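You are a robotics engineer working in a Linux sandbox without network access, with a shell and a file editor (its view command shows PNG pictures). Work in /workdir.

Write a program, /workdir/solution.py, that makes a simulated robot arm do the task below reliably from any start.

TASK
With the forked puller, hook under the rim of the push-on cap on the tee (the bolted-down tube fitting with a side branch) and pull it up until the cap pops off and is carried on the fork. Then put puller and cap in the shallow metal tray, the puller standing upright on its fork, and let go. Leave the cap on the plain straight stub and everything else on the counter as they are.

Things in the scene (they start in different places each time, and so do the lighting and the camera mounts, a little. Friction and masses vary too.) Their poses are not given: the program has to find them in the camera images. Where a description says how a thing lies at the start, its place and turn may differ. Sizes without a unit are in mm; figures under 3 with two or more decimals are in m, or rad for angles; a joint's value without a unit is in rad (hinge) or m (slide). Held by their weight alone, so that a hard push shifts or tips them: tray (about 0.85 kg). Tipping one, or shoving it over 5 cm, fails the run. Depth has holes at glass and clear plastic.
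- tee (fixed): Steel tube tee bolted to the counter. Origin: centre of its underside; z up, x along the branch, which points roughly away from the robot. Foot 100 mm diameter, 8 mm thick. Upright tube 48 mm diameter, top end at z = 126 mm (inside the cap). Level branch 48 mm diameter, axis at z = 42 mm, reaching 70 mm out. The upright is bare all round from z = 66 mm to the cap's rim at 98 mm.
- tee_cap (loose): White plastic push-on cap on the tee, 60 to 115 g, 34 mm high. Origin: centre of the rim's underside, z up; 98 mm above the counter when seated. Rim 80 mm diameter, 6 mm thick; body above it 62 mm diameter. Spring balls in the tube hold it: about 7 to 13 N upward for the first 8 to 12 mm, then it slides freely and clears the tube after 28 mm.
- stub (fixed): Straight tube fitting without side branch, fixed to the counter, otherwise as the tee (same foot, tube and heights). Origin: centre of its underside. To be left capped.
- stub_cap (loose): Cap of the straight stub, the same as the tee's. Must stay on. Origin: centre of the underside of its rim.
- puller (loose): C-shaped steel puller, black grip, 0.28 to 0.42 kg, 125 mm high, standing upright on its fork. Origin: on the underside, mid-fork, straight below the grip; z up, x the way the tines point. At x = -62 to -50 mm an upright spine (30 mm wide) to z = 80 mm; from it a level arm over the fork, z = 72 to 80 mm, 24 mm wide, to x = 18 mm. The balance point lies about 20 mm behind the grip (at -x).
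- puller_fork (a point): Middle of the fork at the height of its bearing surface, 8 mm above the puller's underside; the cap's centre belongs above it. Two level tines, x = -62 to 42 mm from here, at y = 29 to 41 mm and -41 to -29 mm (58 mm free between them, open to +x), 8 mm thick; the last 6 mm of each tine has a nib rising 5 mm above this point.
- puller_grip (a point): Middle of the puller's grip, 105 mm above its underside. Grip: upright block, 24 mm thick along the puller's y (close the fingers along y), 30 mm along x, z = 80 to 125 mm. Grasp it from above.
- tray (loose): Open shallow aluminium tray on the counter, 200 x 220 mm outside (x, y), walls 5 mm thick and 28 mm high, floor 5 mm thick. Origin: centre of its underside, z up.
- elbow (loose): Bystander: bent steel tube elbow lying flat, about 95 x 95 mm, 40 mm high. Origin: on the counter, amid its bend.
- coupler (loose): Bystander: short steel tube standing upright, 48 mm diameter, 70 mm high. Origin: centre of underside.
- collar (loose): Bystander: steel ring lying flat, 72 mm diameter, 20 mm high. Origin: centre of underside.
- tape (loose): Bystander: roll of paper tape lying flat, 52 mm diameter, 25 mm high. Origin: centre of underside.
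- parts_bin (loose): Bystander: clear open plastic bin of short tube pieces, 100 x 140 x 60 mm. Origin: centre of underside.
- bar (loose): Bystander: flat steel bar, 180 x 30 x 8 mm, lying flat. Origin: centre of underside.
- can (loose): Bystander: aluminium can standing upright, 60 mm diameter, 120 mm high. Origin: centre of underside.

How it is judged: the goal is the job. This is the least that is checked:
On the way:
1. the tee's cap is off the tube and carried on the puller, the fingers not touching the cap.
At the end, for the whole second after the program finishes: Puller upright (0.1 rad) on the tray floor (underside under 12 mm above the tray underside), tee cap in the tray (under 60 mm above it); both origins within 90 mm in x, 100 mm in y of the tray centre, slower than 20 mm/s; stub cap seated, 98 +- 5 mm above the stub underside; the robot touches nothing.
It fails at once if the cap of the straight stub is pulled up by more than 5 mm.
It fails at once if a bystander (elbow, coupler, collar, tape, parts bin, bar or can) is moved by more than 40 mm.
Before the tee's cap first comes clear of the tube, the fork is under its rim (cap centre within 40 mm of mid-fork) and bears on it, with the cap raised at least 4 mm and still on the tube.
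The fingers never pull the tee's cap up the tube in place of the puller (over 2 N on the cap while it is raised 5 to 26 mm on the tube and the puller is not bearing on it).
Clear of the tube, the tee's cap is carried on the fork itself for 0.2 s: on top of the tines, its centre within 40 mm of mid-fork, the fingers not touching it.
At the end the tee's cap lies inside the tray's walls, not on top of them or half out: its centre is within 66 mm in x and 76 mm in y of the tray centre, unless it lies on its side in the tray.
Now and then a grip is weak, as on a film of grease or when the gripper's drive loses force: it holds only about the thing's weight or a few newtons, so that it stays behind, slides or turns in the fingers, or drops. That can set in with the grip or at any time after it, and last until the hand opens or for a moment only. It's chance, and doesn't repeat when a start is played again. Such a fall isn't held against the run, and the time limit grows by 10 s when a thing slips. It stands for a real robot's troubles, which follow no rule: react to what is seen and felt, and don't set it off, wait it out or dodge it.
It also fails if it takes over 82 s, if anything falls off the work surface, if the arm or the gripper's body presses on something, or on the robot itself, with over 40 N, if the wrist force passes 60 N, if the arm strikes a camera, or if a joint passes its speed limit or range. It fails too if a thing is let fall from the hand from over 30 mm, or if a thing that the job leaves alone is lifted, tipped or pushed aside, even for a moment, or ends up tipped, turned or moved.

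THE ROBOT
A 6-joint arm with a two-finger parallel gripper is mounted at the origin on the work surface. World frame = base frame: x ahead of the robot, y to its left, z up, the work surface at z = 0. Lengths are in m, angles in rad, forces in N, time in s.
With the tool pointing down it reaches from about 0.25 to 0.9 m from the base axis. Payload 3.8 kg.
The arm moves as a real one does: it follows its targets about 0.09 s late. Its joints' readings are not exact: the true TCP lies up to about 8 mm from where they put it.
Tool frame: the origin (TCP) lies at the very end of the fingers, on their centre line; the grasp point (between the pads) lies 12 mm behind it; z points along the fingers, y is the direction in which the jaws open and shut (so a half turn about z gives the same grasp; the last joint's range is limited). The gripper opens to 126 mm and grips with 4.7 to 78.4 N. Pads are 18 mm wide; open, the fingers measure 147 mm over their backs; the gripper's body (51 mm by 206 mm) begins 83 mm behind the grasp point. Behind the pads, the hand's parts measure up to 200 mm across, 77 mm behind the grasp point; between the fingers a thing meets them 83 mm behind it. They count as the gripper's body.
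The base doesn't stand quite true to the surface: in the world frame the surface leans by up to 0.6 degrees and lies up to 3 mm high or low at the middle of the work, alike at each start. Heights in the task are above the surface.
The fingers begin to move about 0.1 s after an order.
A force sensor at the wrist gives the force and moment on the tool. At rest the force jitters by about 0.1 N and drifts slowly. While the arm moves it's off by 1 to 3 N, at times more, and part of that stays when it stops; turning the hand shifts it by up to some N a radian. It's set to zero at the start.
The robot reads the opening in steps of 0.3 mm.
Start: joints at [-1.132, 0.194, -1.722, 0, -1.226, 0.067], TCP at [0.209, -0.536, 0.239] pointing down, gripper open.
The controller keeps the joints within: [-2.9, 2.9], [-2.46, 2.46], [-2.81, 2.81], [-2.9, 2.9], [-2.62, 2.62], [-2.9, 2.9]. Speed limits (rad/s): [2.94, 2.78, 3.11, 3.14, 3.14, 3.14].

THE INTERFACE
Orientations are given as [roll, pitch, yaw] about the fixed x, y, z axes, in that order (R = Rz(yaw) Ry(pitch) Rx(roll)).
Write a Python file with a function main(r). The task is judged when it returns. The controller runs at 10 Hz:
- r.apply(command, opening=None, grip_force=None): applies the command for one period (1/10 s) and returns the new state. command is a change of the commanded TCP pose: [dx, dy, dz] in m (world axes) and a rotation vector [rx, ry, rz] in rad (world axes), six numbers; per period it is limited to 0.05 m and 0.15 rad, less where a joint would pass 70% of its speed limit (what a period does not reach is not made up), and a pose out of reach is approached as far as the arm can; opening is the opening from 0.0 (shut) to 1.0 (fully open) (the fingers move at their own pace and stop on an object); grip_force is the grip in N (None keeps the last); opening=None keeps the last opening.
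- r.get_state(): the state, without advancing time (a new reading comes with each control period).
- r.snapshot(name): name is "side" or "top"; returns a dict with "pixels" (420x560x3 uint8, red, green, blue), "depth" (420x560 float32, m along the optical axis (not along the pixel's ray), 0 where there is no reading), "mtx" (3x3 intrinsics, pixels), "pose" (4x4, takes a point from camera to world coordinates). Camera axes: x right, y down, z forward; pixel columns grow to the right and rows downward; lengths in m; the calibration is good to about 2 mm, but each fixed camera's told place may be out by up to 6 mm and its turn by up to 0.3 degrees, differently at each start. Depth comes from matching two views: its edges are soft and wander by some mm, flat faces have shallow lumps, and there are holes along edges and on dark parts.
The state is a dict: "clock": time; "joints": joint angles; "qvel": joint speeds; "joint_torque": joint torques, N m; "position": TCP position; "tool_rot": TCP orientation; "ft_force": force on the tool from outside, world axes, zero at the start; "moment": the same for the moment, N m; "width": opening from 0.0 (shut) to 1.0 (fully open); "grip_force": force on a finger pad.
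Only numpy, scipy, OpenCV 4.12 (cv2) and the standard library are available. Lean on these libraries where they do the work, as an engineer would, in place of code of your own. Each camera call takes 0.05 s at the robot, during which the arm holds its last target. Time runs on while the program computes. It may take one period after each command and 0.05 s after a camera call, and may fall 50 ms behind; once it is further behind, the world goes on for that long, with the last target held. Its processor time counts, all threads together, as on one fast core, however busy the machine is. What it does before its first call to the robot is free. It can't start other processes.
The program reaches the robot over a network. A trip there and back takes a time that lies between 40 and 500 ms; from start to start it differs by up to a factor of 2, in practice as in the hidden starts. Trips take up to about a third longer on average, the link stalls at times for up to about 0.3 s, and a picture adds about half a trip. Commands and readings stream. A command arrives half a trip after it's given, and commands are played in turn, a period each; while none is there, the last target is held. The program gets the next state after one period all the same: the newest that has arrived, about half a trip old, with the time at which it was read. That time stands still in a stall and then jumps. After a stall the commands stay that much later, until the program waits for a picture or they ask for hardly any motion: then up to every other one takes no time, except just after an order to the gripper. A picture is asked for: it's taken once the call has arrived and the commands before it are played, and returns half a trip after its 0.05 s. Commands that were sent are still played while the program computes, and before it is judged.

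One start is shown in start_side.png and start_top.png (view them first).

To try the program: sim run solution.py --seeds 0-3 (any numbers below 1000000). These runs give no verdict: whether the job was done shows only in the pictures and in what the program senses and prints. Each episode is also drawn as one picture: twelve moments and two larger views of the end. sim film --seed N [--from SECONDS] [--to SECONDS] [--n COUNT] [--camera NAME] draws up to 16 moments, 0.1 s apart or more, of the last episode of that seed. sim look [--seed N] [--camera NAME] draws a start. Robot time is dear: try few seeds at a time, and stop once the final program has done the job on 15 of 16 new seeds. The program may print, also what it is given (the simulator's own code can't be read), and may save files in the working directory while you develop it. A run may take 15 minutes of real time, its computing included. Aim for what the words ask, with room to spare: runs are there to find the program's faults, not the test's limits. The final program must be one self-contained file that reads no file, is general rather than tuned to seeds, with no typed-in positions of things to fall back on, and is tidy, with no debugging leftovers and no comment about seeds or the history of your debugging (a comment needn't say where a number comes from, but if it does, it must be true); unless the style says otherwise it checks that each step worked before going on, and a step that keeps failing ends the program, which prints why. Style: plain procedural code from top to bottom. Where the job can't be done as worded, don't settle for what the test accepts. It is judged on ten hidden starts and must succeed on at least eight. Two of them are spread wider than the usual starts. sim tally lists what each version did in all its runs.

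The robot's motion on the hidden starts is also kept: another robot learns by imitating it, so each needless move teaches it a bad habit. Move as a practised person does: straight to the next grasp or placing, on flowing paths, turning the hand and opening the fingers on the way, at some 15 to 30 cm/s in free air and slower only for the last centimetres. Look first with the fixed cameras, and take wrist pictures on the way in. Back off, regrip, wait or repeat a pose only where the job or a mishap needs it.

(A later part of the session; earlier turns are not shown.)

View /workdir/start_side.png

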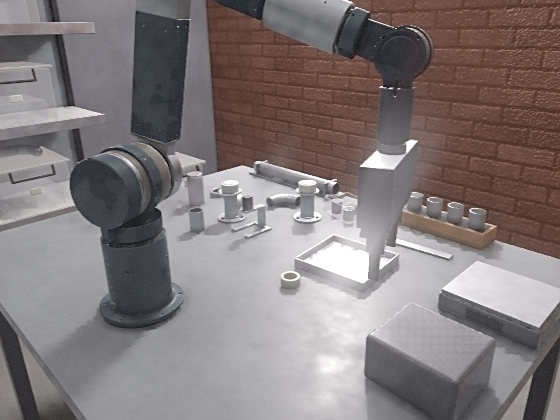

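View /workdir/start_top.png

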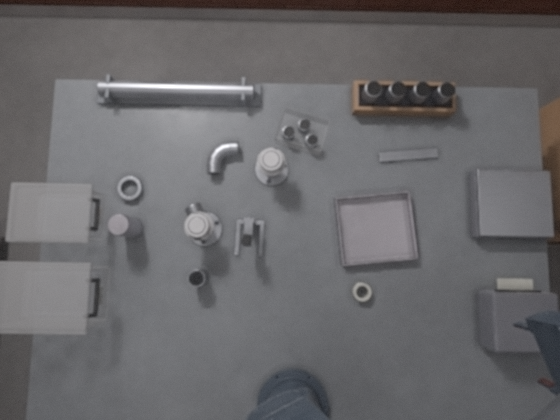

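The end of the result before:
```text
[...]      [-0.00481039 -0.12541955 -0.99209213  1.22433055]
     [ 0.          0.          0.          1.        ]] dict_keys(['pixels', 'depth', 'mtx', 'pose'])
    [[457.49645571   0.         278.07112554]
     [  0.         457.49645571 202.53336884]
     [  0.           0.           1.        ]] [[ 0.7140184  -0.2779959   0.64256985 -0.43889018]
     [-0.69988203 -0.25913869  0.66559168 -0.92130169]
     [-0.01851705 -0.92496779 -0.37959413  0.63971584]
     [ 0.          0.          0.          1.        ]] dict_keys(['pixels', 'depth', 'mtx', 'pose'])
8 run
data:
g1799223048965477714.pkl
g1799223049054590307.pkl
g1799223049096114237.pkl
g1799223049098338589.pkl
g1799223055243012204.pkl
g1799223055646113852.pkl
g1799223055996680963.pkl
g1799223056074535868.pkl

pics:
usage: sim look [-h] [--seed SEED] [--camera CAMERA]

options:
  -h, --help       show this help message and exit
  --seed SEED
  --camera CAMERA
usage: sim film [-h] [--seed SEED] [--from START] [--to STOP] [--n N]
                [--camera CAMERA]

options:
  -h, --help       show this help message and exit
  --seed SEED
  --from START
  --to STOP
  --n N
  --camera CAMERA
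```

```bash
cd /workdir; cat > viz.py <<'E'
import pickle,glob,numpy as np,cv2
def cloud(s):
    d=s['depth'];K=s['mtx'];v,u=np.indices(d.shape)
    p=np.stack([(u-K[0,2])/K[0,0]*d,(v-K[1,2])/K[1,1]*d,d],-1)
    return p@s['pose'][:3,:3].T+s['pose'][:3,3]
def hm(s):
    z=cloud(s)[...,2]
    im=cv2.applyColorMap(np.clip((z+.01)/.15*255,0,255).astype('u1'),cv2.COLORMAP_TURBO); im[s['depth']==0]=0
    return im
D=[pickle.load(open(f,'rb')) for f in sorted(glob.glob('data/g*.pkl'))]
if __name__=='__main__':
    cv2.imwrite('a.png',np.vstack([np.hstack([D[i*4+j]['top']['pixels'][60:360,60:500,::-1] for j in range(4)]) for i in range(2)]+[np.hstack([hm(D[i*4+j]['top'])[60:360,60:500] for j in range(4)]) for i in range(2)]))
    d=D[0]
    f=lambda a:cv2.resize(a,None,fx=3,fy=3,interpolation=cv2.INTER_NEAREST)
    cv2.imwrite('b.png',np.vstack([np.hstack([f(d['top']['pixels'][110:310,140:440,::-1]),f(hm(d['top'])[110:310,140:440])]),np.hstack([f(d['side']['pixels'][130:330,140:440,::-1]),f(hm(d['side'])[130:330,140:440])])]))
E
python3 viz.py
```

View /workdir/a.png

View /workdir/b.png

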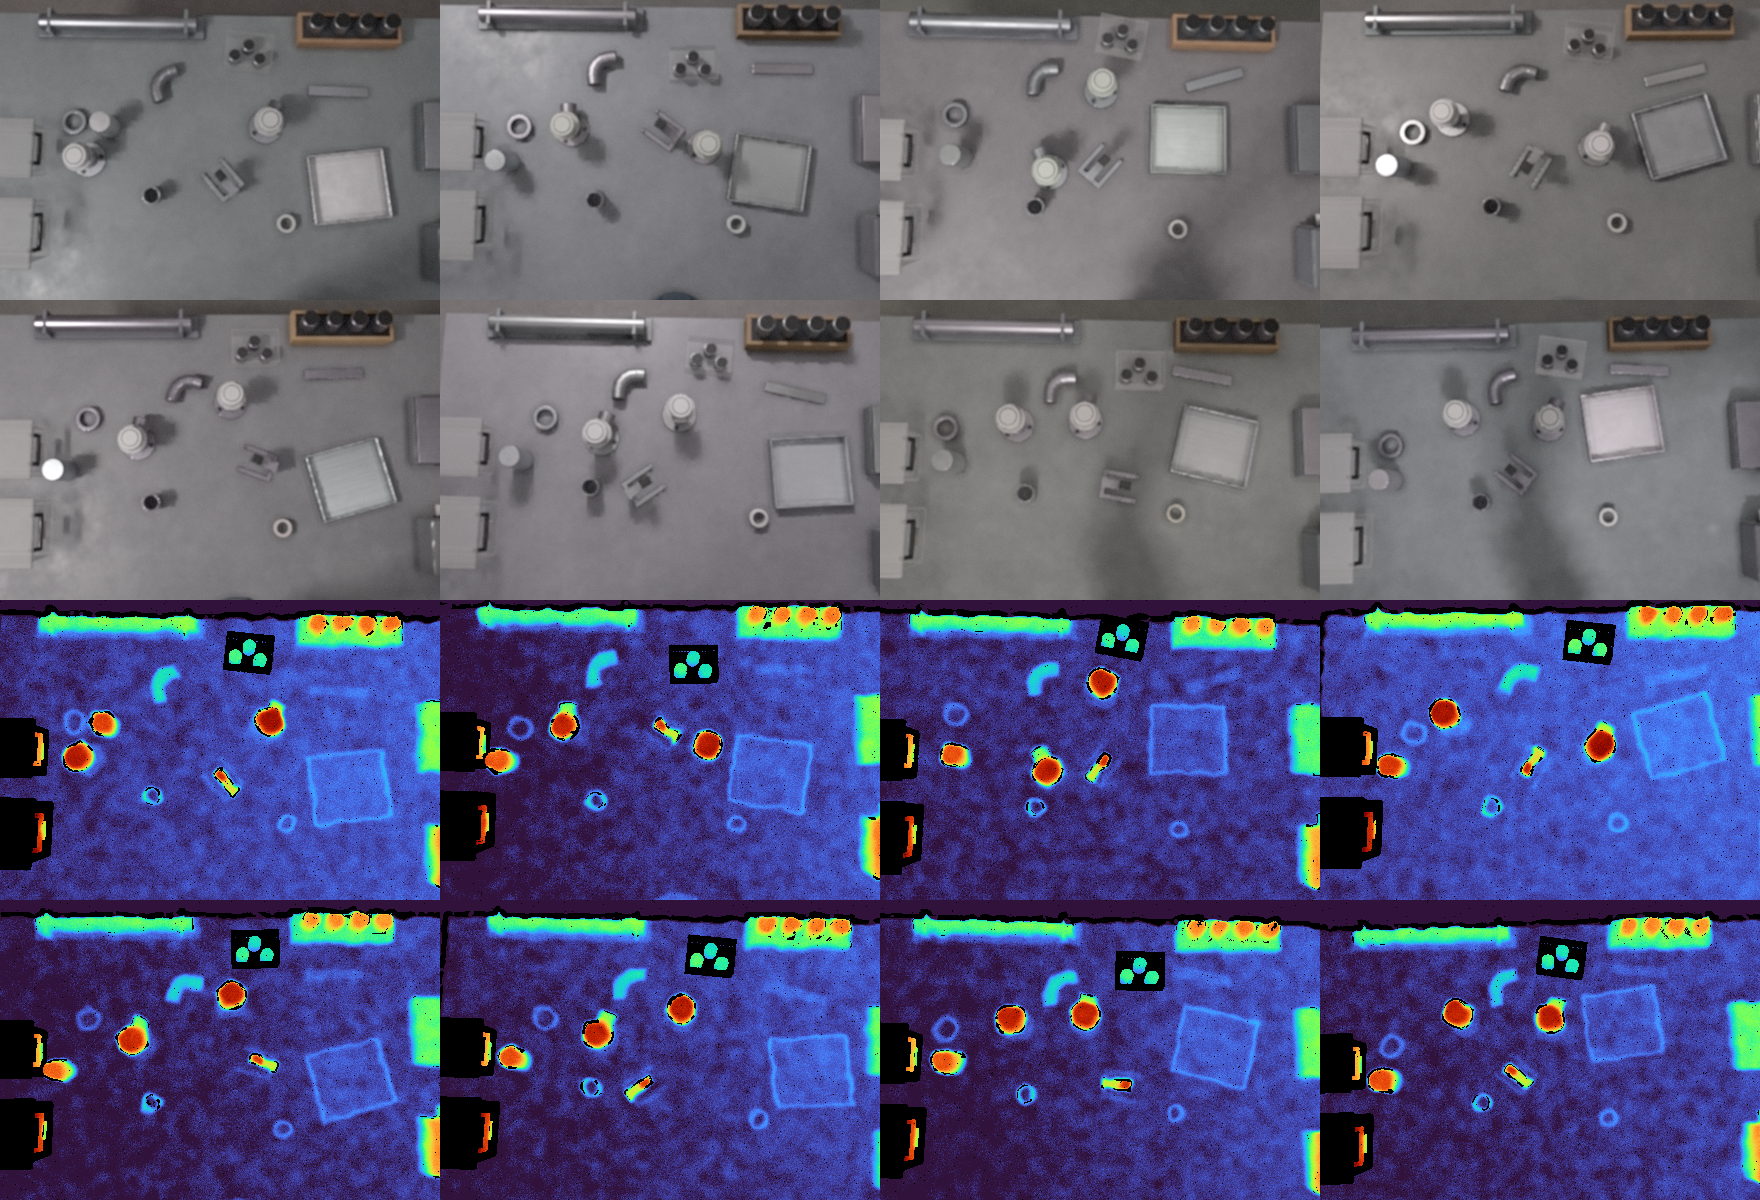

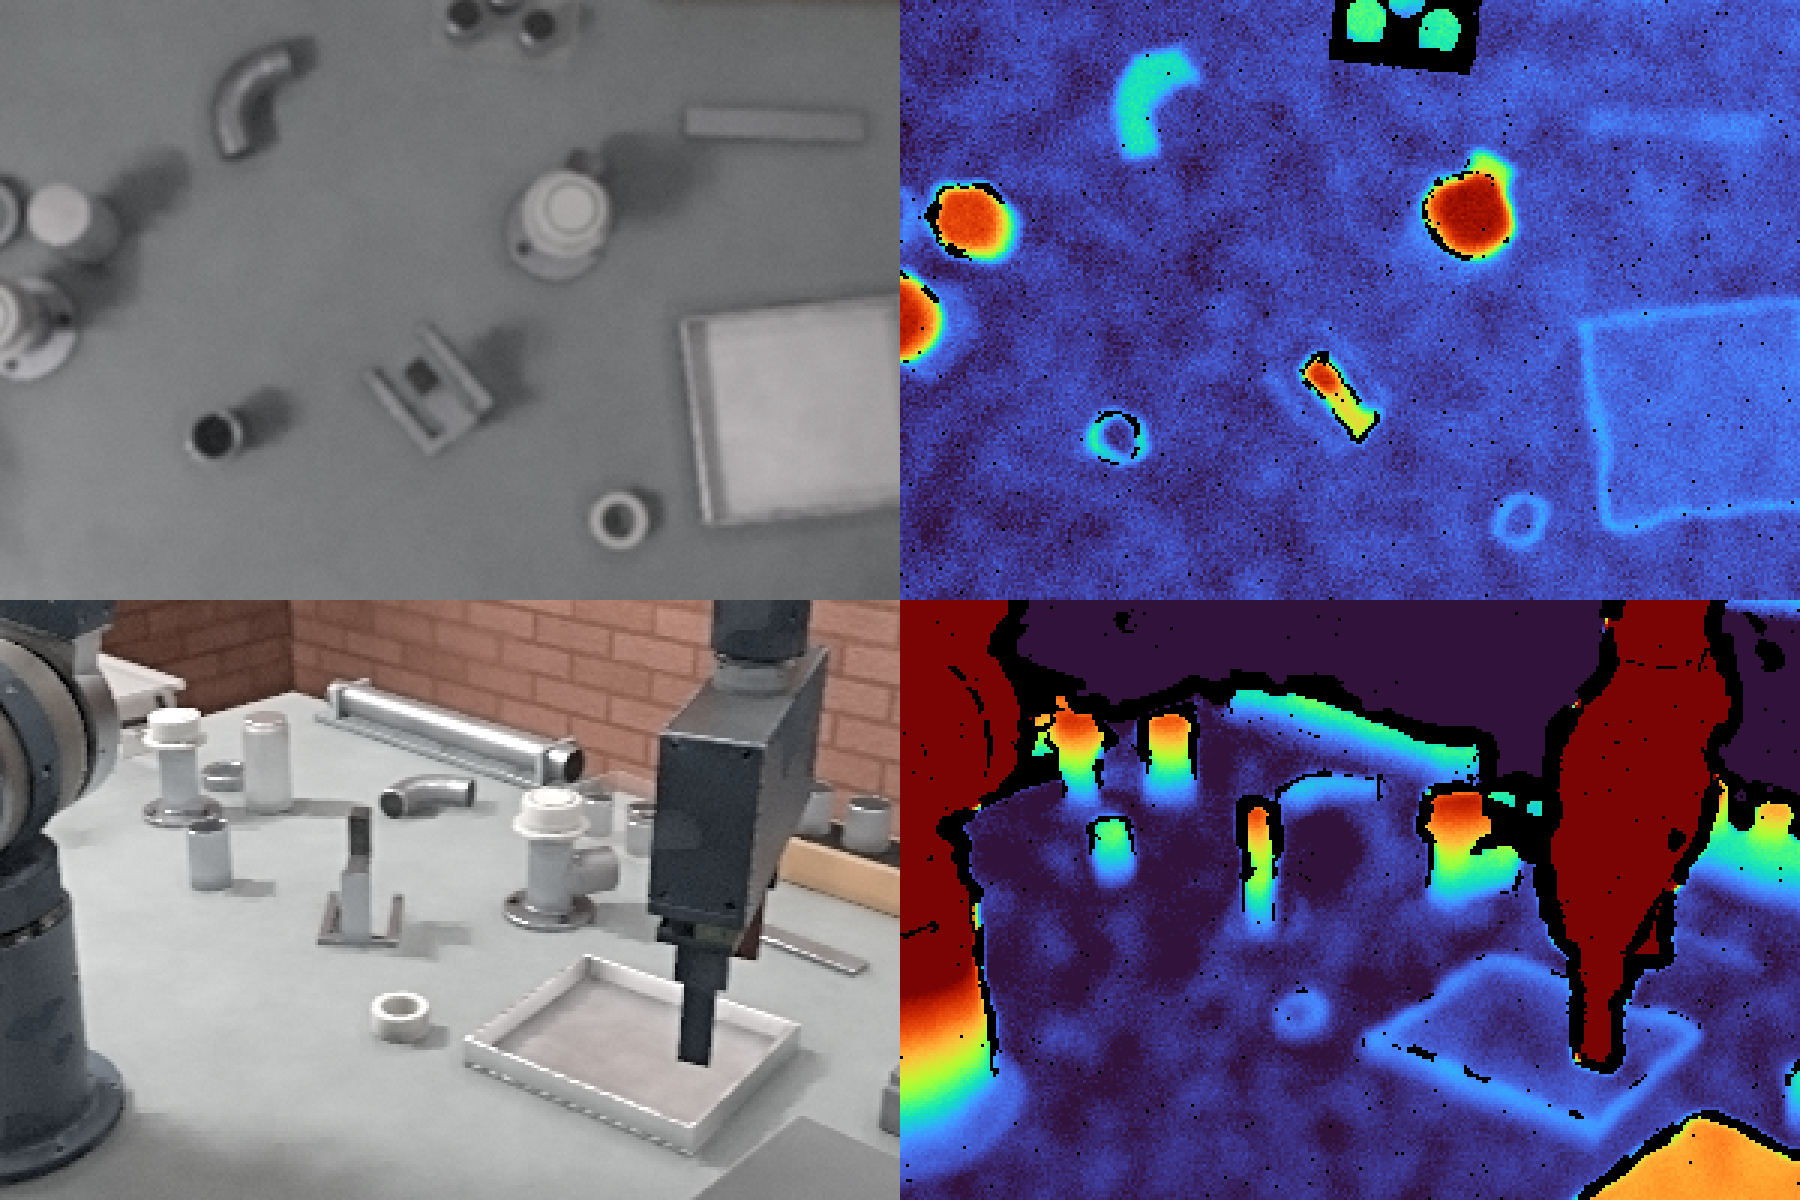

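```bash
cd /workdir; cat > f1.py <<'E'
from viz import *
from scipy import ndimage as ni
def plane(s):
    P=cloud(s)[::4,::4].reshape(-1,3); ok=s['depth'][::4,::4].ravel()>0
    P=P[ok&(np.abs(P[:,2])<.03)&(P[:,0]>.15)&(P[:,0]<.8)&(abs(P[:,1])<.5)]
    A=np.c_[P[:,:2],np.ones(len(P))];k=np.ones(len(P),bool)
    for t in (.012,.008,.005,.005):
        c=np.linalg.lstsq(A[k],P[k,2],rcond=None)[0];e=P[:,2]-A@c;k=abs(e)<t
    return c,e[k].std()
for d in D:
    s=d['top'];c,e=plane(s);c2,e2=plane(d['side']);P=cloud(s);H=P[...,2]-P[...,:2]@c[:2]-c[2];H[s['depth']==0]=0
    ok=(s['depth']>0)&(d['top2']['depth']>0)&(abs(H)<.01)
    print('plane',np.degrees(c[:2]).round(2),round((c@[.5,0,1])*1e3,1),round(e*1e3,1),'side',np.degrees(c2[:2]).round(2),round((c2@[.5,0,1])*1e3,1),'rep',(s['depth']-d['top2']['depth'])[ok].std(), ni.gaussian_filter((s['depth']-d['top2']['depth'])*ok,3)[ok].std())
    L,n=ni.label(H>.062)
    for i in range(1,n+1):
        m=L==i
        if m.sum()<40 or m.sum()>3000: continue
        h=H[m];p=P[m];t=np.percentile(h,90);a=(s['depth'][m]/420)**2
        w=np.sqrt(np.linalg.eigvalsh(np.cov(p[:,:2].T)))
        if p[:,0].mean()<.78 and abs(p[:,1].mean())<.6:print('  ',p[:,:2].mean(0).round(3),'top',round(t*1e3),'R',round(np.sqrt(a.sum()/np.pi)*1e3),'R95',round(np.sqrt(a[h>.095].sum()/np.pi)*1e3),(w*1e3).round(1))
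E
python3 f1.py
```

```text
plane [ 0.11 -0.56] 1.1 2.4 side [ 0.19 -0.39] -5.9 rep 0.0039209137 0.0012821826
   [ 0.604 -0.08 ] top 133 R 38 R95 34 [19.2 21.5]
   [0.592 0.372] top 121 R 32 R95 28 [14.4 17. ]
   [0.521 0.547] top 111 R 22 R95 20 [ 3.3 26.7]
   [0.5   0.433] top 134 R 38 R95 34 [18.1 18.7]
   [0.438 0.039] top 120 R 22 R95 13 [ 6.  21.9]
   [0.3   0.525] top 141 R 25 R95 22 [ 4.4 29.3]
   [ 0.131 -0.566] top 276 R 12 R95 12 [ 4.9 22.7]
   [0.114 0.028] top 500 R 50 R95 47 [16.  40.3]
   [ 0.179 -0.337] top 663 R 10 R95 10 [ 5.5 88.6]
plane [ 0.15 -0.78] -2.8 2.5 side [ 0.51 -0.7 ] -6.8 rep 0.003955021 0.0013090317
   [0.574 0.314] top 134 R 38 R95 33 [16.7 24.5]
   [0.563 0.034] top 119 R 22 R95 14 [ 6.8 20.4]
   [0.52  0.547] top 110 R 22 R95 17 [ 3.4 27. ]
   [ 0.519 -0.079] top 134 R 37 R95 34 [18. 19.]
   [0.469 0.488] top 122 R 34 R95 31 [14.6 17. ]
   [0.299 0.52 ] top 139 R 25 R95 23 [ 3.5 29.3]
   [0.11  0.019] top 528 R 60 R95 58 [24.4 40.2]
   [ 0.203 -0.318] top 679 R 19 R95 19 [ 7.9 17. ]
plane [ 0.31 -0.26] -3.2 2.4 side [ 0.19 -0.5 ] -9.1 rep 0.0038192256 0.0012540685
   [0.705 0.044] top 133 R 37 R95 34 [18.5 19.1]
   [0.514 0.553] top 107 R 22 R95 18 [ 3.1 26.3]
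   [0.505 0.432] top 119 R 32 R95 28 [13.9 16.9]
   [0.47  0.186] top 135 R 38 R95 33 [18.5 21.2]
   [0.479 0.051] top 123 R 21 R95 13 [ 5.5 21.6]
   [0.295 0.529] top 135 R 25 R95 22 [ 4.1 29.3]
   [ 0.129 -0.564] top 268 R 12 R95 12 [ 3.5 24.8]
   [0.107 0.031] top 464 R 48 R95 46 [15.4 36.4]
   [ 0.193 -0.314] top 652 R 5 R95 5 [ 3.2 12.8]
plane [ 0.34 -0.48] 4.7 2.4 side [ 0.69 -0.42] 4.4 rep 0.0038296927 0.0012484645
   [0.611 0.334] top 131 R 38 R95 35 [18.3 19.1]
   [ 0.529 -0.078] top 131 R 40 R95 35 [17.9 23.5]
   [0.52  0.547] top 110 R 22 R95 19 [ 3.2 27. ]
   [0.486 0.102] top 120 R 22 R95 12 [ 6.5 23.9]
   [0.473 0.477] top 121 R 33 R95 29 [14.1 17.9]
   [0.302 0.522] top 136 R 25 R95 24 [ 3.9 29.3]
   [ 0.256 -0.573] top 102 R 77 R95 62 [32.6 49.6]
   [ 0.273 -0.499] top 343 R 15 R95 15 [ 5.8 16.9]
   [0.113 0.026] top 495 R 52 R95 50 [19.6 40. ]
plane [ 0.26 -0.56] -4.9 2.5 side [ 0.62 -0.42] 3.7 rep 0.0040103784 0.0012664908
   [0.667 0.015] top 134 R 36 R95 33 [16.8 19.2]
   [0.551 0.283] top 133 R 42 R95 36 [18.4 24.9]
   [0.518 0.547] top 112 R 22 R95 18 [ 3.2 27.2]
   [ 0.484 -0.074] top 121 R 22 R95 13 [ 6.1 22.7]
   [0.465 0.489] top 120 R 33 R95 28 [13.  16.7]
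   [0.301 0.525] top 139 R 25 R95 22 [ 4.1 30.6]
   [0.114 0.027] top 536 R 57 R95 55 [14.7 42.3]
   [ 0.194 -0.308] top 679 R 21 R95 21 [12.8 19.2]
   [ 0.175 -0.063] top 737 R 9 R95 9 [ 7.8 68.2]
plane [ 0.46 -0.62] -2.4 2.5 side [ 0.54 -0.52] -1.4 rep 0.003845489 0.0012337201
   [0.635 0.018] top 132 R 36 R95 33 [17.5 18.9]
   [0.568 0.239] top 133 R 39 R95 34 [16.9 24.7]
   [0.515 0.547] top 108 R 22 R95 17 [ 2.9 27. ]
   [0.494 0.469] top 122 R 33 R95 28 [13.8 18.4]
   [0.423 0.13 ] top 120 R 21 R95 12 [ 5.9 21.6]
   [0.295 0.52 ] top 138 R 25 R95 23 [ 3.6 29.4]
   [ 0.271 -0.495] top 366 R 24 R95 24 [10.7 18.3]
   [0.11  0.024] top 487 R 49 R95 47 [14.4 38.5]
plane [ 0.45 -0.72] -3.2 2.5 side [ 0.84 -0.57] 2.3 rep 0.0038068867 0.0012689882
   [0.633 0.088] top 132 R 39 R95 35 [18.5 22.7]
   [0.613 0.284] top 134 R 37 R95 35 [17.6 19.3]
   [0.516 0.548] top 109 R 22 R95 18 [ 3.2 27.2]
   [0.499 0.452] top 122 R 35 R95 30 [15.3 17.9]
   [ 0.448 -0.001] top 123 R 21 R95 13 [ 5.6 19.7]
   [0.296 0.523] top 137 R 25 R95 23 [ 3.4 29.3]
   [ 0.135 -0.57 ] top 271 R 10 R95 10 [ 3.7 10.6]
   [0.106 0.019] top 437 R 43 R95 40 [19.7 32.6]
plane [ 0.34 -0.45] -3.3 2.5 side [ 0.25 -0.36] -3.9 rep 0.003932806 0.0012730971
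   [0.643 0.268] top 133 R 37 R95 34 [17.2 19.5]
   [0.628 0.015] top 133 R 39 R95 34 [18.5 23.1]
   [0.516 0.548] top 107 R 22 R95 18 [ 3.1 26.5]
   [0.473 0.109] top 121 R 23 R95 13 [ 6.2 21.8]
   [0.469 0.471] top 123 R 34 R95 31 [15.  17.5]
   [0.297 0.524] top 140 R 25 R95 22 [ 3.9 29.4]
   [ 0.255 -0.493] top 405 R 40 R95 40 [12.  33.5]
   [ 0.123 -0.576] top 283 R 14 R95 13 [ 7.  40.4]
   [0.105 0.02 ] top 464 R 48 R95 45 [25.5 36.1]
   [ 0.2   -0.309] top 667 R 12 R95 12 [ 4.7 12.6]
```

```bash
cd /workdir; cat > p_head.py <<'E'
"""Pull the cap off the tee with the forked puller and leave both in the tray."""
import cv2
import numpy as np
from scipy import ndimage
from scipy.spatial.transform import Rotation

cv2.setNumThreads(1)

DT = 0.1                 # control period

# Puller as boxes (x0, x1, y0, y1, z0, z1): tines, cross bar, spine, arm, grip.
PULLER = np.array([[-62, 42, 29, 41, 0, 8], [-62, 42, -41, -29, 0, 8], [-62, -50, -41, 41, 0, 8],
                   [-62, -50, -15, 15, 0, 80], [-62, 18, -12, 12, 72, 80],
                   [-15, 15, -12, 12, 80, 125]]) / 1000
CAP_TOP = 0.132          # top of a seated cap above the counter

# Height map of the counter.
CELL = 0.003
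MAP_ORIGIN = np.array([0.0, -0.75])
MAP_SHAPE = (340, 500)


def wrap(angle):
    return (angle + np.pi) % (2 * np.pi) - np.pi


def heading(yaw):
    return np.array([np.cos(yaw), np.sin(yaw)])


def turned(points, yaw):
    """Points (n, 2 or 3) turned about z by each yaw: shape yaw.shape + points.shape."""
    c, s = np.cos(yaw)[..., None], np.sin(yaw)[..., None]
    x, y = points[:, 0], points[:, 1]
    rest = [points[:, 2] + 0 * c] if points.shape[1] == 3 else []
    return np.stack([c * x - s * y, s * x + c * y] + rest, -1)


def grid(*axes):
    return np.stack(np.meshgrid(*axes, indexing="ij"), -1).reshape(-1, len(axes))


def circle(radius, height, n):
    return np.c_[radius * heading(np.arange(n) * 2 * np.pi / n).T, np.full(n, height)]


# ---------------------------------------------------------------- seeing

def look(r, name):
    """A picture with its point cloud, the counter's plane and the brightness gradient."""
    view = r.snapshot(name)
    depth, mtx, pose = view["depth"], view["mtx"], view["pose"]
    v, u = np.nonzero(depth > 0)
    rays = np.c_[(u - mtx[0, 2]) / mtx[0, 0], (v - mtx[1, 2]) / mtx[1, 1], np.ones(len(u))]
    cloud = (rays * depth[v, u, None]) @ pose[:3, :3].T + pose[:3, 3]
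    flat = cloud[::17]
    flat = flat[(np.abs(flat - [0.48, 0, 0]) < [0.32, 0.5, 0.03]).all(1)]
    design, keep = np.c_[flat[:, :2], np.ones(len(flat))], np.ones(len(flat), bool)
    for tolerance in (0.012, 0.008, 0.005, 0.005):
        plane = np.linalg.lstsq(design[keep], flat[keep, 2], rcond=None)[0]
        keep = np.abs(flat[:, 2] - design @ plane) < tolerance
    cloud[:, 2] -= cloud[:, :2] @ plane[:2] + plane[2]
    grey = cv2.GaussianBlur(view["pixels"].astype(np.float32).mean(2), (0, 0), 0.6)
    gradient = np.dstack([cv2.Scharr(grey, -1, 1, 0), cv2.Scharr(grey, -1, 0, 1)]) / 32
    return dict(view, cloud=cloud, plane=plane, gradient=gradient)


def project(view, points):
    """Pixels of points given as x, y and height above the counter."""
    world = points + (points[..., :2] @ view["plane"][:2] + view["plane"][2])[..., None] * [0, 0, 1]
    image = (world - view["pose"][:3, 3]) @ (view["pose"][:3, :3] @ view["mtx"].T)
    return image[..., :2] / image[..., 2:]


def height_map(view, ceiling=0.2):
    """Heights above the counter on a regular grid; unseen cells take their nearest neighbour's."""
    cloud = view["cloud"]
    cells = np.rint((cloud[:, :2] - MAP_ORIGIN) / CELL).astype(int)
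    keep = ((cells >= 0) & (cells < MAP_SHAPE)).all(1) & (cloud[:, 2] < ceiling)
    heights = np.full(MAP_SHAPE, -np.inf, np.float32)
    np.maximum.at(heights, tuple(cells[keep].T), cloud[keep, 2].astype(np.float32))
    nearest = ndimage.distance_transform_edt(np.isinf(heights), return_distances=False, return_indices=True)
    return cv2.medianBlur(np.maximum(heights[tuple(nearest)], -0.01), 3)


def heights_at(heights, xy):
    cells = np.rint((xy - MAP_ORIGIN) / CELL).astype(int)
    return heights[np.clip(cells[..., 0], 0, MAP_SHAPE[0] - 1), np.clip(cells[..., 1], 0, MAP_SHAPE[1] - 1)]


def places_where(mask, stride=1):
    """Positions of the map cells in the mask that the arm can reach."""
    xy = np.argwhere(mask[::stride, ::stride]) * stride * CELL + MAP_ORIGIN
    reach = np.linalg.norm(xy, axis=1)
    return xy[(reach > 0.22) & (reach < 0.88)]


def match(heights, probes, places, yaws, limit):
    """Best place, yaw and mean error for a shape given as probes (x, y, expected height)."""
    if len(places) == 0:
        return np.zeros(2), 0.0, np.inf
    strides = np.array([MAP_SHAPE[1], 1])
    centres = np.rint((places - MAP_ORIGIN) / CELL).astype(int) @ strides
    offsets = np.rint(turned(probes[:, :2], yaws) / CELL).astype(int) @ strides
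    expected = probes[:, 2].astype(np.float32)
    errors = np.array([np.minimum(np.abs(heights.take(centres[:, None] + o, mode="clip") - expected), limit).mean(1)
                       for o in offsets])
    i, j = np.unravel_index(errors.argmin(), errors.shape)
    return places[j], yaws[i], float(errors[i, j])


def box_edges(boxes, eye):
    """The boxes' edges seen from eye, as short runs: points and tangents, each (runs, 4, 3)."""
    points, tangents = [], []
    for box in boxes.reshape(-1, 3, 2):
        for axis in range(3):
            count = 4 * max(1, round(np.ptp(box[axis]) / 0.016))
            along = box[axis, 0] + np.ptp(box[axis]) * (np.arange(count) + 0.5) / count
            for corner in grid(*np.delete(box, axis, 0)):
                points.append(np.insert(np.tile(corner, (count, 1)), axis, along, 1))
                tangents.append(np.tile(np.eye(3)[axis], (count, 1)))
    points, tangents = np.vstack(points), np.vstack(tangents)
    low, high = boxes[:, 0::2], boxes[:, 1::2]
    p = points[:, None]
    t0, t1 = (low + 1e-4 - p) / (eye - p), (high - 1e-4 - p) / (eye - p)
    hidden = (np.maximum(np.minimum(t0, t1).max(2), 0) < np.maximum(t0, t1).min(2)).any(1)
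    seam = ((p > low - 1e-5) & (p < high + 1e-5)).all(2).sum(1) > 1
    keep = (hidden | seam).reshape(-1, 4).sum(1) <= 1
    return points.reshape(-1, 4, 3)[keep], tangents.reshape(-1, 4, 3)[keep]


def edge_scores(view, edges, poses):
    """How well the edges lie on the picture's edges, for each pose (x, y, height, yaw)."""
    points, tangents = (e.reshape(-1, 3) for e in edges)
    middle = poses.mean(0)
    ends = [project(view, turned(p, middle[3]) + middle[:3]) for p in (points, points + 0.001 * tangents)]
    along = ends[1] - ends[0]
    normals = along[:, ::-1] * [1, -1] / np.maximum(np.linalg.norm(along, axis=1, keepdims=True), 0.2)
    pixels = project(view, turned(points, poses[:, 3]) + poses[:, None, :3]).astype(np.float32)
    across = (cv2.remap(view["gradient"], pixels, None, cv2.INTER_LINEAR) * normals.astype(np.float32)).sum(2)
    return np.sqrt(np.abs(across.reshape(len(poses), -1, 4).mean(2)) + 1).mean(1) - 1


def fit_edges(view, edges, pose, spans):
    """Refine a pose by grid searches; spans are the half ranges, as rows of pose changes."""
    spans = np.array(spans, float)
    for scale, count in ((1, 9), (0.25, 5), (0.08, 5)):
        poses = pose + grid(*[np.linspace(-scale, scale, count)] * len(spans)) @ spans
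        scores = edge_scores(view, edges, poses)
        pose = poses[scores.argmax()]
    return pose, scores.max()


def puller_edges(view, pose):
    eye = turned((view["pose"][:3, 3] - pose[:3])[None], -pose[3])[0]
    return box_edges(PULLER, eye)


def cap_edges_from_above():
    points = np.vstack([circle(0.031, CAP_TOP, 48), circle(0.040, 0.104, 48)])
    tangents = np.cross([0, 0, 1], points)
    return points.reshape(-1, 4, 3), (tangents / np.linalg.norm(tangents, axis=1)[:, None]).reshape(-1, 4, 3)


def find_fittings(top, heights):
    """Centres of the tee and the stub, and the direction of the tee's branch."""
    cap = np.vstack([circle(0.008, 0.131, 4), circle(0.018, 0.130, 8), circle(0.028, 0.120, 16), circle(0.056, 0.005, 8)])
    branch = np.c_[grid([0.052, 0.058, 0.064], [-0.01, 0, 0.01]), np.full(9, 0.058)]
    places, found = places_where(np.abs(heights - CAP_TOP) < 0.012), []
    for _ in range(2):
        xy, _, error = match(heights, cap, places, np.zeros(1), 0.03)
        places = places[np.linalg.norm(places - xy, axis=1) > 0.07]
        pose, sc = fit_edges(top, cap_edges_from_above(), np.r_[xy, 0, 0], np.eye(4)[:2] * 0.006)
        _, yaw, branch_error = match(heights, branch, xy[None], np.arange(-1.5, 1.6, 0.05), 0.05)
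        found.append((branch_error, pose[:2], yaw, error, sc, pose[:2]-xy))
    return sorted(found, key=lambda f: f[0])


def find_puller(top, heights, base=0.0):
    """Pose (x, y, height, yaw) of the upright puller whose underside is at the height base."""
    probes = np.array([(x, 0, base + 0.116) for x in (-0.006, 0, 0.006)] * 2
                      + [(x, y, base + 0.077) for x in (-0.054, -0.046, -0.038, -0.03) for y in (-0.003, 0.003)]
                      + [(x, y, 0.003) for x in (-0.05, -0.025, 0) for y in (-0.03, 0.03)]
                      + [(0.035, 0, 0.003), (-0.08, 0, 0.003)])
    xy, yaw, error = match(heights, probes, places_where(np.abs(heights - base - 0.118) < 0.015),
                           np.arange(-np.pi, np.pi, 0.08), 0.03)
    pose = np.r_[xy, base, yaw]
    p2, sc = fit_edges(top, puller_edges(top, pose), pose, [[0.007, 0, 0, 0], [0, 0.007, 0, 0], [0, 0, 0, 0.16]])
    return p2, error, sc, p2 - pose


def find_tray(heights):
    """Centre and yaw of the tray, from the ridge its walls make in the height map."""
    def outline(grow, height):
        x, y, t = 0.0975 + grow, 0.1075 + grow, np.linspace(-0.8, 0.8, 5)
        return np.c_[np.vstack([grid([-x, x], y * t), grid(x * t, [-y, y])]), np.full(20, height)]
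    probes = np.vstack([outline(0, 0.015), outline(-0.025, 0.005)[::2], outline(0.022, 0)[::2]])
    smooth = cv2.GaussianBlur(heights, (0, 0), 1.2)
    floor = (ndimage.maximum_filter(smooth, 35) < 0.016) & (ndimage.uniform_filter(smooth, 35) > 0.001)
    xy, yaw, _ = match(smooth, probes, places_where(floor, 3), np.arange(-np.pi / 2, np.pi / 2, 0.1), 0.012)
    steps = np.arange(-4, 5) * CELL
    return match(smooth, probes, xy + grid(steps, steps), yaw + np.linspace(-0.1, 0.1, 11), 0.012)
E
cat > t1.py <<'E'
from viz import D
from p_head import *
import time
class R:
    def __init__(s,d): s.d=d
    def snapshot(s,n): return s.d[n]
def crop(view,c,items,w=32,k=6):
    c=np.rint(project(view,np.array(c))).astype(int)
    im=cv2.getRectSubPix(np.ascontiguousarray(view['pixels'][...,::-1]),(2*w+1,2*w+1),(float(c[0]),float(c[1])))
    im=cv2.normalize(cv2.resize(im,None,fx=k,fy=k,interpolation=cv2.INTER_CUBIC),None,0,255,cv2.NORM_MINMAX)
    for e,p in items:
        for q in project(view,turned(e[0].reshape(-1,3),p[3])+p[:3]):
            cv2.circle(im,tuple(np.rint((q-c+w+.5)*k-.5).astype(int).tolist()),1,(0,0,255),-1)
    return im
if __name__=='__main__':
  np.set_printoptions(precision=4,suppress=True,linewidth=200)
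  A=[];B=[];M=[]
  for d in D:
    t=time.process_time();top=look(R(d),'top');t1=time.process_time();H=height_map(top);t2=time.process_time()
    f=find_fittings(top,H);t3=time.process_time();p=find_puller(top,H);t4=time.process_time();tr=find_tray(H);t5=time.process_time()
    print(np.diff([t,t1,t2,t3,t4,t5]));[print('  ',*[np.round(a,4) for a in x]) for x in f+[p,tr]]
    A.append(crop(top,p[0][:3]+[0,0,.04],[(puller_edges(top,p[0]),p[0])]))
    B.append(crop(top,np.r_[f[0][1],.1],[(cap_edges_from_above(),np.r_[f[0][1],0,0])]))
  cv2.imwrite('a.png',np.vstack([np.hstack(x) for x in (A[:4],A[4:],B[:4],B[4:])]))
E
OMP_NUM_THREADS=1 python3 t1.py
```

View /workdir/a.png

```text
[0.0251 0.0186 0.005  0.0374 0.0112]
   0.0049 [ 0.6045 -0.0763] -0.45 0.0048 2.6564 [0.0015 0.0047]
   0.008 [0.5023 0.4412] 1.3 0.0051 2.9257 [0.0013 0.0032]
   [0.4527 0.0521 0.     0.7048] 0.0028 1.6551 [-0.0003  0.0041  0.      0.0864]
   [ 0.432 -0.321] 0.1092 0.0021
[0.0121 0.0178 0.0047 0.0325 0.011 ]
   0.0046 [0.569  0.3147] -0.1 0.0062 2.4694 [-0.001  -0.0033]
   0.038 [ 0.522 -0.079] -1.0 0.0042 2.28 [0.    0.002]
   [0.5749 0.0486 0.     0.9984] 0.0028 1.4252 [-0.0041  0.0006  0.      0.06  ]
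   [ 0.447 -0.273] -0.1308 0.0025
[0.0106 0.0177 0.0048 0.0304 0.0133]
   0.0031 [0.4695 0.1888] 0.5 0.0048 2.4659 [0.0015 0.0028]
   0.0223 [0.7103 0.0448] -0.8 0.0059 2.8514 [-0.0007 -0.0002]
   [ 0.496   0.0391  0.     -0.7152] 0.0028 1.9193 [-0.002  -0.0029  0.     -0.1336]
   [ 0.573 -0.213] 0.0292 0.0017
[0.0104 0.0179 0.005  0.0351 0.0118]
   0.0046 [ 0.5285 -0.0765] -0.3 0.0048 2.7584 [-0.0025  0.0015]
   0.0218 [0.6155 0.34  ] 0.55 0.0046 2.8046 [0.0005 0.001 ]
   [0.4687 0.115  0.     2.5984] 0.0028 1.8946 [-0.0023 -0.002   0.      0.14  ]
   [ 0.564 -0.312] 0.2892 0.0023
[0.0105 0.0177 0.0053 0.0341 0.0115]
   0.0059 [0.5495 0.289 ] -0.3 0.0049 2.833 [0.0065 0.001 ]
   0.0219 [0.6692 0.015 ] -0.05 0.0057 2.853 [-0.0028  0.    ]
   [ 0.4915 -0.0555  0.      1.172 ] 0.0023 1.2897 [-0.0035  0.0015  0.     -0.0064]
   [ 0.435 -0.339] 0.2692 0.0021
[0.0104 0.0181 0.0048 0.0309 0.0105]
   0.0053 [0.568  0.2465] -0.45 0.0051 2.7539 [0.004  0.0005]
   0.0256 [0.6428 0.0208] -0.2 0.0051 2.3839 [0.0008 0.0028]
   [ 0.439   0.1107  0.     -0.9416] 0.0029 1.8763 [-0.002  -0.0003  0.     -0.04  ]
   [ 0.489 -0.363] 0.0692 0.0024
[0.0104 0.0182 0.0048 0.0332 0.0127]
   0.0042 [0.63 0.09] -0.3 0.0056 2.5876 [-0.003  0.   ]
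   0.0222 [0.618 0.29 ] 1.2 0.0051 2.6262 [ 0.    -0.001]
   [ 0.4467 -0.0193  0.     -1.6344] 0.0019 1.4291 [-0.0093  0.0047  0.     -0.1728]
   [ 0.567 -0.291] -0.2108 0.0021
[0.0107 0.0178 0.0051 0.0331 0.0141]
   0.0045 [0.6248 0.0178] -0.25 0.0053 2.1383 [-0.0022  0.0028]
   0.0209 [0.647 0.272] 0.75 0.0057 2.7842 [-0.001 -0.001]
   [0.4873 0.1259 0.     0.8984] 0.0025 1.4646 [-0.0047  0.0029  0.      0.04  ]
   [ 0.621 -0.201] 0.1492 0.0021
```

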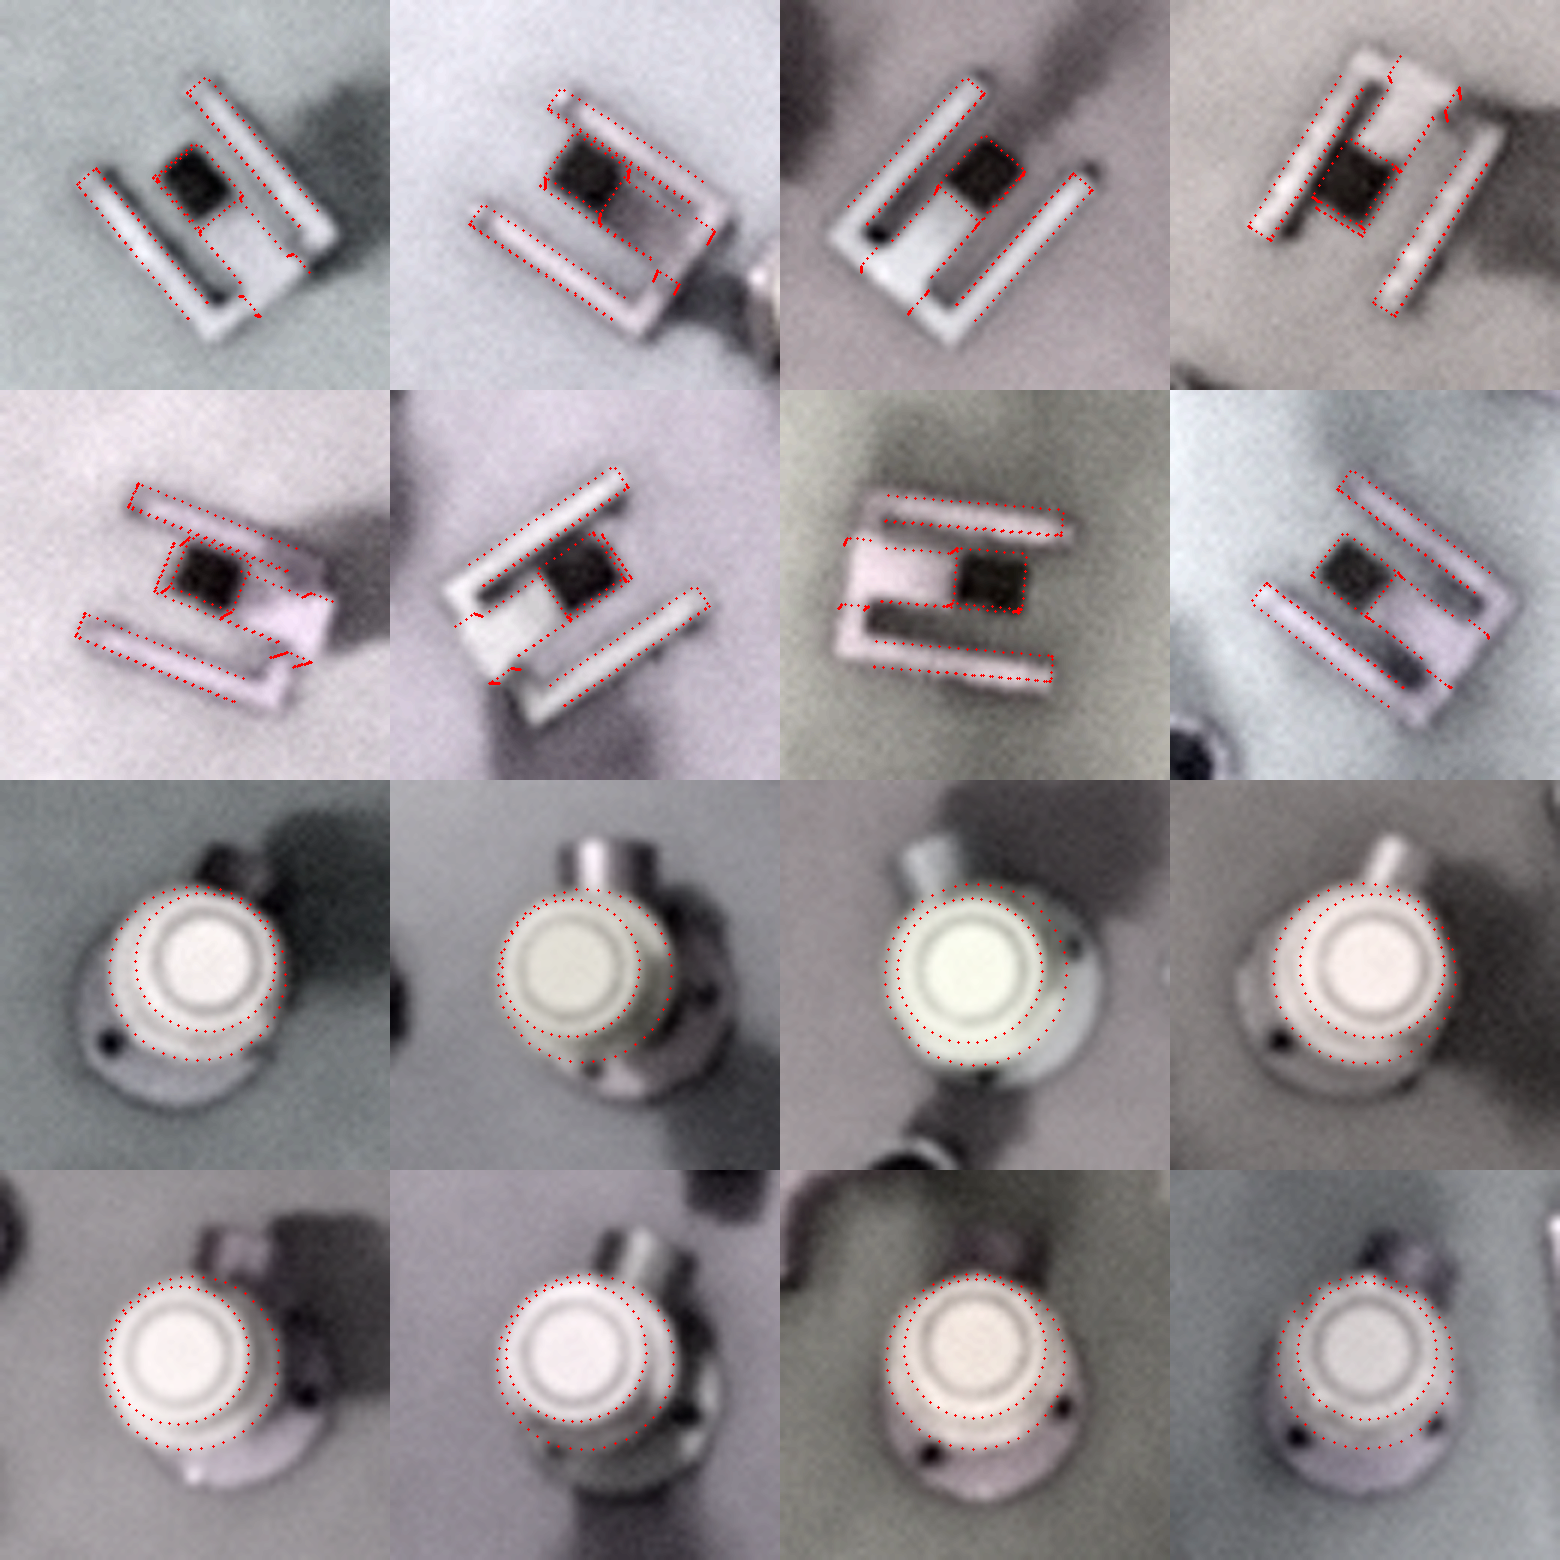

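```bash
cd /workdir; python3 - <<'E'
s=open('p_head.py').read()
s=s.replace("""[[-62, 42, 29, 41, 0, 8], [-62, 42, -41, -29, 0, 8], [-62, -50, -41, 41, 0, 8],
                   [-62, -50, -15, 15, 0, 80], [-62, 18, -12, 12, 72, 80],""","""[[-50, 42, 29, 41, 0, 8], [-50, 42, -41, -29, 0, 8], [-62, -50, -41, 41, 0, 8],
                   [-62, -50, -15, 15, 8, 80], [-50, 18, -12, 12, 72, 80],""")
s=s.replace("""    branch = np.c_[grid([0.052, 0.058, 0.064], [-0.01, 0, 0.01]), np.full(9, 0.058)]
""","""    branch = np.vstack([grid([0.051, 0.057, 0.063], [-0.01, 0, 0.01], [0.06]), grid([0.088], [-0.012, 0, 0.012], [0.003])])
""")
open('p_head.py','w').write(s)
E
python3 t1.py | cut -c1-60
cat > dbg.py <<'E'

import pickle as _pk, time as _t, traceback as _tb
_main = main
class _R:
    def __init__(s, r): s.r=r; s.log=[]; s.pics=[]
    def apply(s, c, opening=None, grip_force=None):
        st=s.r.apply(c, opening, grip_force); s.log.append(dict(st, cmd=np.array(c), opening=opening)); return st
    def get_state(s): return s.r.get_state()
    def snapshot(s, n):
        v=s.r.snapshot(n); s.pics.append((n, len(s.log), s.r.get_state(), dict(v))); return v
def main(r):
    np.set_printoptions(precision=4, suppress=True, linewidth=200)
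    w=_R(r)
    try: _main(w)
    except BaseException: print(_tb.format_exc())
    name='data/r%d.pkl'%(_t.time_ns()//1000%10**10); print('LOG',name)
    _pk.dump((w.log,w.pics),open(name,'wb'))
E
cat > p_x.py <<'E'

def step(r, arm, target, opening=None, force=None):
    d = target - arm["target"]
    arm["state"] = r.apply(np.r_[d[:3], 0, 0, d[3]], opening, force)
    arm["target"] = target

def route(start, legs, blend=5):
    times, poses = [0.0], [start]
    for pose, speed in legs:
        pose=np.array(pose,float); d = pose - poses[-1]
        times.append(times[-1] + max(np.linalg.norm(d[:3]) / speed, abs(d[3]) / 1.2, 1e-3)); poses.append(pose)
    t = np.arange(1 - blend, np.ceil(times[-1] / DT) + blend) * DT
    w = np.hanning(blend + 2)[1:-1]
    return np.stack([np.convolve(np.interp(t, times, c), w / w.sum(), "valid") for c in np.array(poses).T], 1)[1:]

def move(r, arm, legs, opening=None):
    for p in route(arm["target"], legs): step(r, arm, p, opening)
def hold(r, arm, n, o=None, f=None):
    for _ in range(n): step(r, arm, arm["target"], o, f)

def main(r):
    top=look(r,"top"); side=look(r,"side"); H=height_map(top)
    tee=find_fittings(top,H)[0][1]; p=find_puller(top,H)[0]; tray=find_tray(H)[0]
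    pl=(top["plane"]+side["plane"])/2; Z=lambda xy: pl@np.r_[xy[:2],1]
    s=r.get_state(); arm=dict(target=np.r_[s["position"],s["tool_rot"][2]],state=s)
    v=tee-side["pose"][:2,3]; ins=np.arctan2(v[1],v[0]); turn=wrap(ins-p[3])
    y0=arm["target"][3]
    g=min((p[3]+k*np.pi for k in range(-2,3)),key=lambda g:abs(g-y0)+10*(max(abs(g),abs(g+turn-.4))>2.5))
    print(tee,p,tray,ins,g,turn)
    move(r,arm,[(np.r_[p[:2],.19,g],.28),(np.r_[p[:2],Z(p)+.092,g],.15)],.6)
    hold(r,arm,8,0,70); look(r,"side"); look(r,"top")
    pre=tee-.095*heading(ins)
    move(r,arm,[(np.r_[p[:2],.25,g],.2),(np.r_[pre,.25,g+turn],.25),(np.r_[pre,Z(tee)+.092+.076,g+turn],.15)])
    hold(r,arm,3); look(r,"side"); look(r,"top"); hold(r,arm,3)
    for i in range(48):
        step(r,arm,arm["target"]+np.r_[.002*heading(ins),0,0])
        if i==0: f0=arm["state"]["ft_force"]
        if np.linalg.norm(arm["state"]["ft_force"]-f0)>6: print('hit',i); break
    hold(r,arm,5); look(r,"side"); look(r,"top")
E
cat p_head.py p_x.py dbg.py > x.py; sim run x.py --seeds 0-3
```

```text
[0.1037 0.0802 0.0296 0.1757 0.0477]
   0.0046 [ 0.6045 -0.0763] -0.5 0.0048 2.6564 [0.0015 0.004
   0.0069 [0.5023 0.4412] 1.2 0.0051 2.9257 [0.0013 0.0032]
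   [0.4539 0.0533 0.     0.712 ] 0.0028 1.7392 [0.0009 0.005
   [ 0.432 -0.321] 0.1092 0.0021
[0.0337 0.0776 0.0169 0.1738 0.0477]
   0.0037 [0.569  0.3147] -0.05 0.0062 2.4694 [-0.001  -0.00
   0.03 [ 0.522 -0.079] -1.05 0.0042 2.28 [0.    0.002]
   [0.5755 0.0492 0.     0.9984] 0.0028 1.4896 [-0.0035  0.0
   [ 0.447 -0.273] -0.1308 0.0025
[0.0477 0.0668 0.029  0.1461 0.0613]
   0.0022 [0.4695 0.1888] 0.5 0.0048 2.4659 [0.0015 0.0028]
   0.0173 [0.7103 0.0448] -0.8 0.0059 2.8514 [-0.0007 -0.000
   [ 0.4971  0.0379  0.     -0.7152] 0.0028 1.974 [-0.0009 -
   [ 0.573 -0.213] 0.0292 0.0017
[0.05   0.0774 0.0172 0.1584 0.0474]
   0.0035 [ 0.5285 -0.0765] -0.4 0.0048 2.7584 [-0.0025  0.0
   0.0175 [0.6155 0.34  ] 0.55 0.0046 2.8046 [0.0005 0.001 ]
   [0.4687 0.115  0.     2.5984] 0.0028 1.9074 [-0.0023 -0.0
   [ 0.564 -0.312] 0.2892 0.0023
[0.0494 0.079  0.0295 0.1604 0.0473]
   0.0058 [0.5495 0.289 ] -0.3 0.0049 2.833 [0.0065 0.001 ]
   0.0187 [0.6692 0.015 ] -0.1 0.0057 2.853 [-0.0028  0.    
   [ 0.4915 -0.0552  0.      1.1848] 0.0023 1.2623 [-0.0035 
   [ 0.435 -0.339] 0.2692 0.0021
[0.0483 0.0791 0.0171 0.1448 0.0469]
   0.0051 [0.568  0.2465] -0.4 0.0051 2.7539 [0.004  0.0005]
   0.0197 [0.6428 0.0208] -0.15 0.0051 2.3839 [0.0008 0.0028
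   [ 0.4392  0.1104  0.     -0.9416] 0.0029 1.9245 [-0.0017 
   [ 0.489 -0.363] 0.0692 0.0024
[0.0609 0.0698 0.0262 0.1577 0.0493]
   0.0027 [0.63 0.09] -0.15 0.0056 2.5876 [-0.003  0.   ]
   0.0188 [0.618 0.29 ] 1.2 0.0051 2.6262 [ 0.    -0.001]
   [ 0.4467 -0.0208  0.     -1.6744] 0.0019 1.5734 [-0.0093 
   [ 0.567 -0.291] -0.2108 0.0021
[0.0473 0.0795 0.017  0.158  0.0512]
   0.0039 [0.6248 0.0178] -0.35 0.0053 2.1383 [-0.0022  0.00
   0.0167 [0.647 0.272] 0.8 0.0057 2.7842 [-0.001 -0.001]
   [0.4876 0.1262 0.     0.8984] 0.0025 1.5091 [-0.0044  0.0
   [ 0.621 -0.201] 0.1492 0.0021
seed 0: ran (15.5 s, 0.11 s of it while the program computed)
  peaks (forces smoothed over 0.04 s; joint_speed as a share of its limit): {'wrist_N': 5.9, 'joint_speed': 0.24}
  printed:
    [ 0.6045 -0.0763] [0.4539 0.0533 0.     0.712 ] [ 0.432 -0.321] 0.6807267955879592 0.7120073464102102 -0.03128055082225112
    LOG data/r3277221083.pkl
seed 1: ran (16.57 s, 0.11 s of it while the program computed)
  peaks (forces smoothed over 0.04 s; joint_speed as a share of its limit): {'wrist_N': 6.94, 'joint_speed': 0.34}
  printed:
    [0.4695 0.1888] [ 0.4971  0.0379  0.     -0.7152] [ 0.573 -0.213] 0.8964890930811972 -0.7151926535897909 1.611681746670988
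    LOG data/r3277264168.pkl
seed 2: ran (16.51 s, 0.1 s of it while the program computed)
  peaks (forces smoothed over 0.04 s; joint_speed as a share of its limit): {'wrist_N': 9.0, 'joint_speed': 0.28}
  printed:
    [ 0.5285 -0.0765] [0.4687 0.115  0.     2.5984] [ 0.564 -0.312] 0.7138860591894034 -0.5431853071795811 -1.8845212872208086
    LOG data/r3277268597.pkl
seed 3: ran (13.27 s, 0.11 s of it while the program computed)
  peaks (forces smoothed over 0.04 s; joint_speed as a share of its limit): {'wrist_N': 10.63, 'joint_speed': 0.21}
  printed:
    [0.569  0.3147] [0.5755 0.0492 0.     0.9984] [ 0.447 -0.273] 0.8923500547335944 0.9984073464102106 -0.10605729167661604
    hit 20
    LOG data/r3275739967.pkl
seed 0 drawn, picture: /workdir/pics/film_12_0.png
seed 1 drawn, picture: /workdir/pics/film_12_1.png
seed 2 drawn, picture: /workdir/pics/film_12_2.png
seed 3 drawn, picture: /workdir/pics/film_12_3.png
4 run
```

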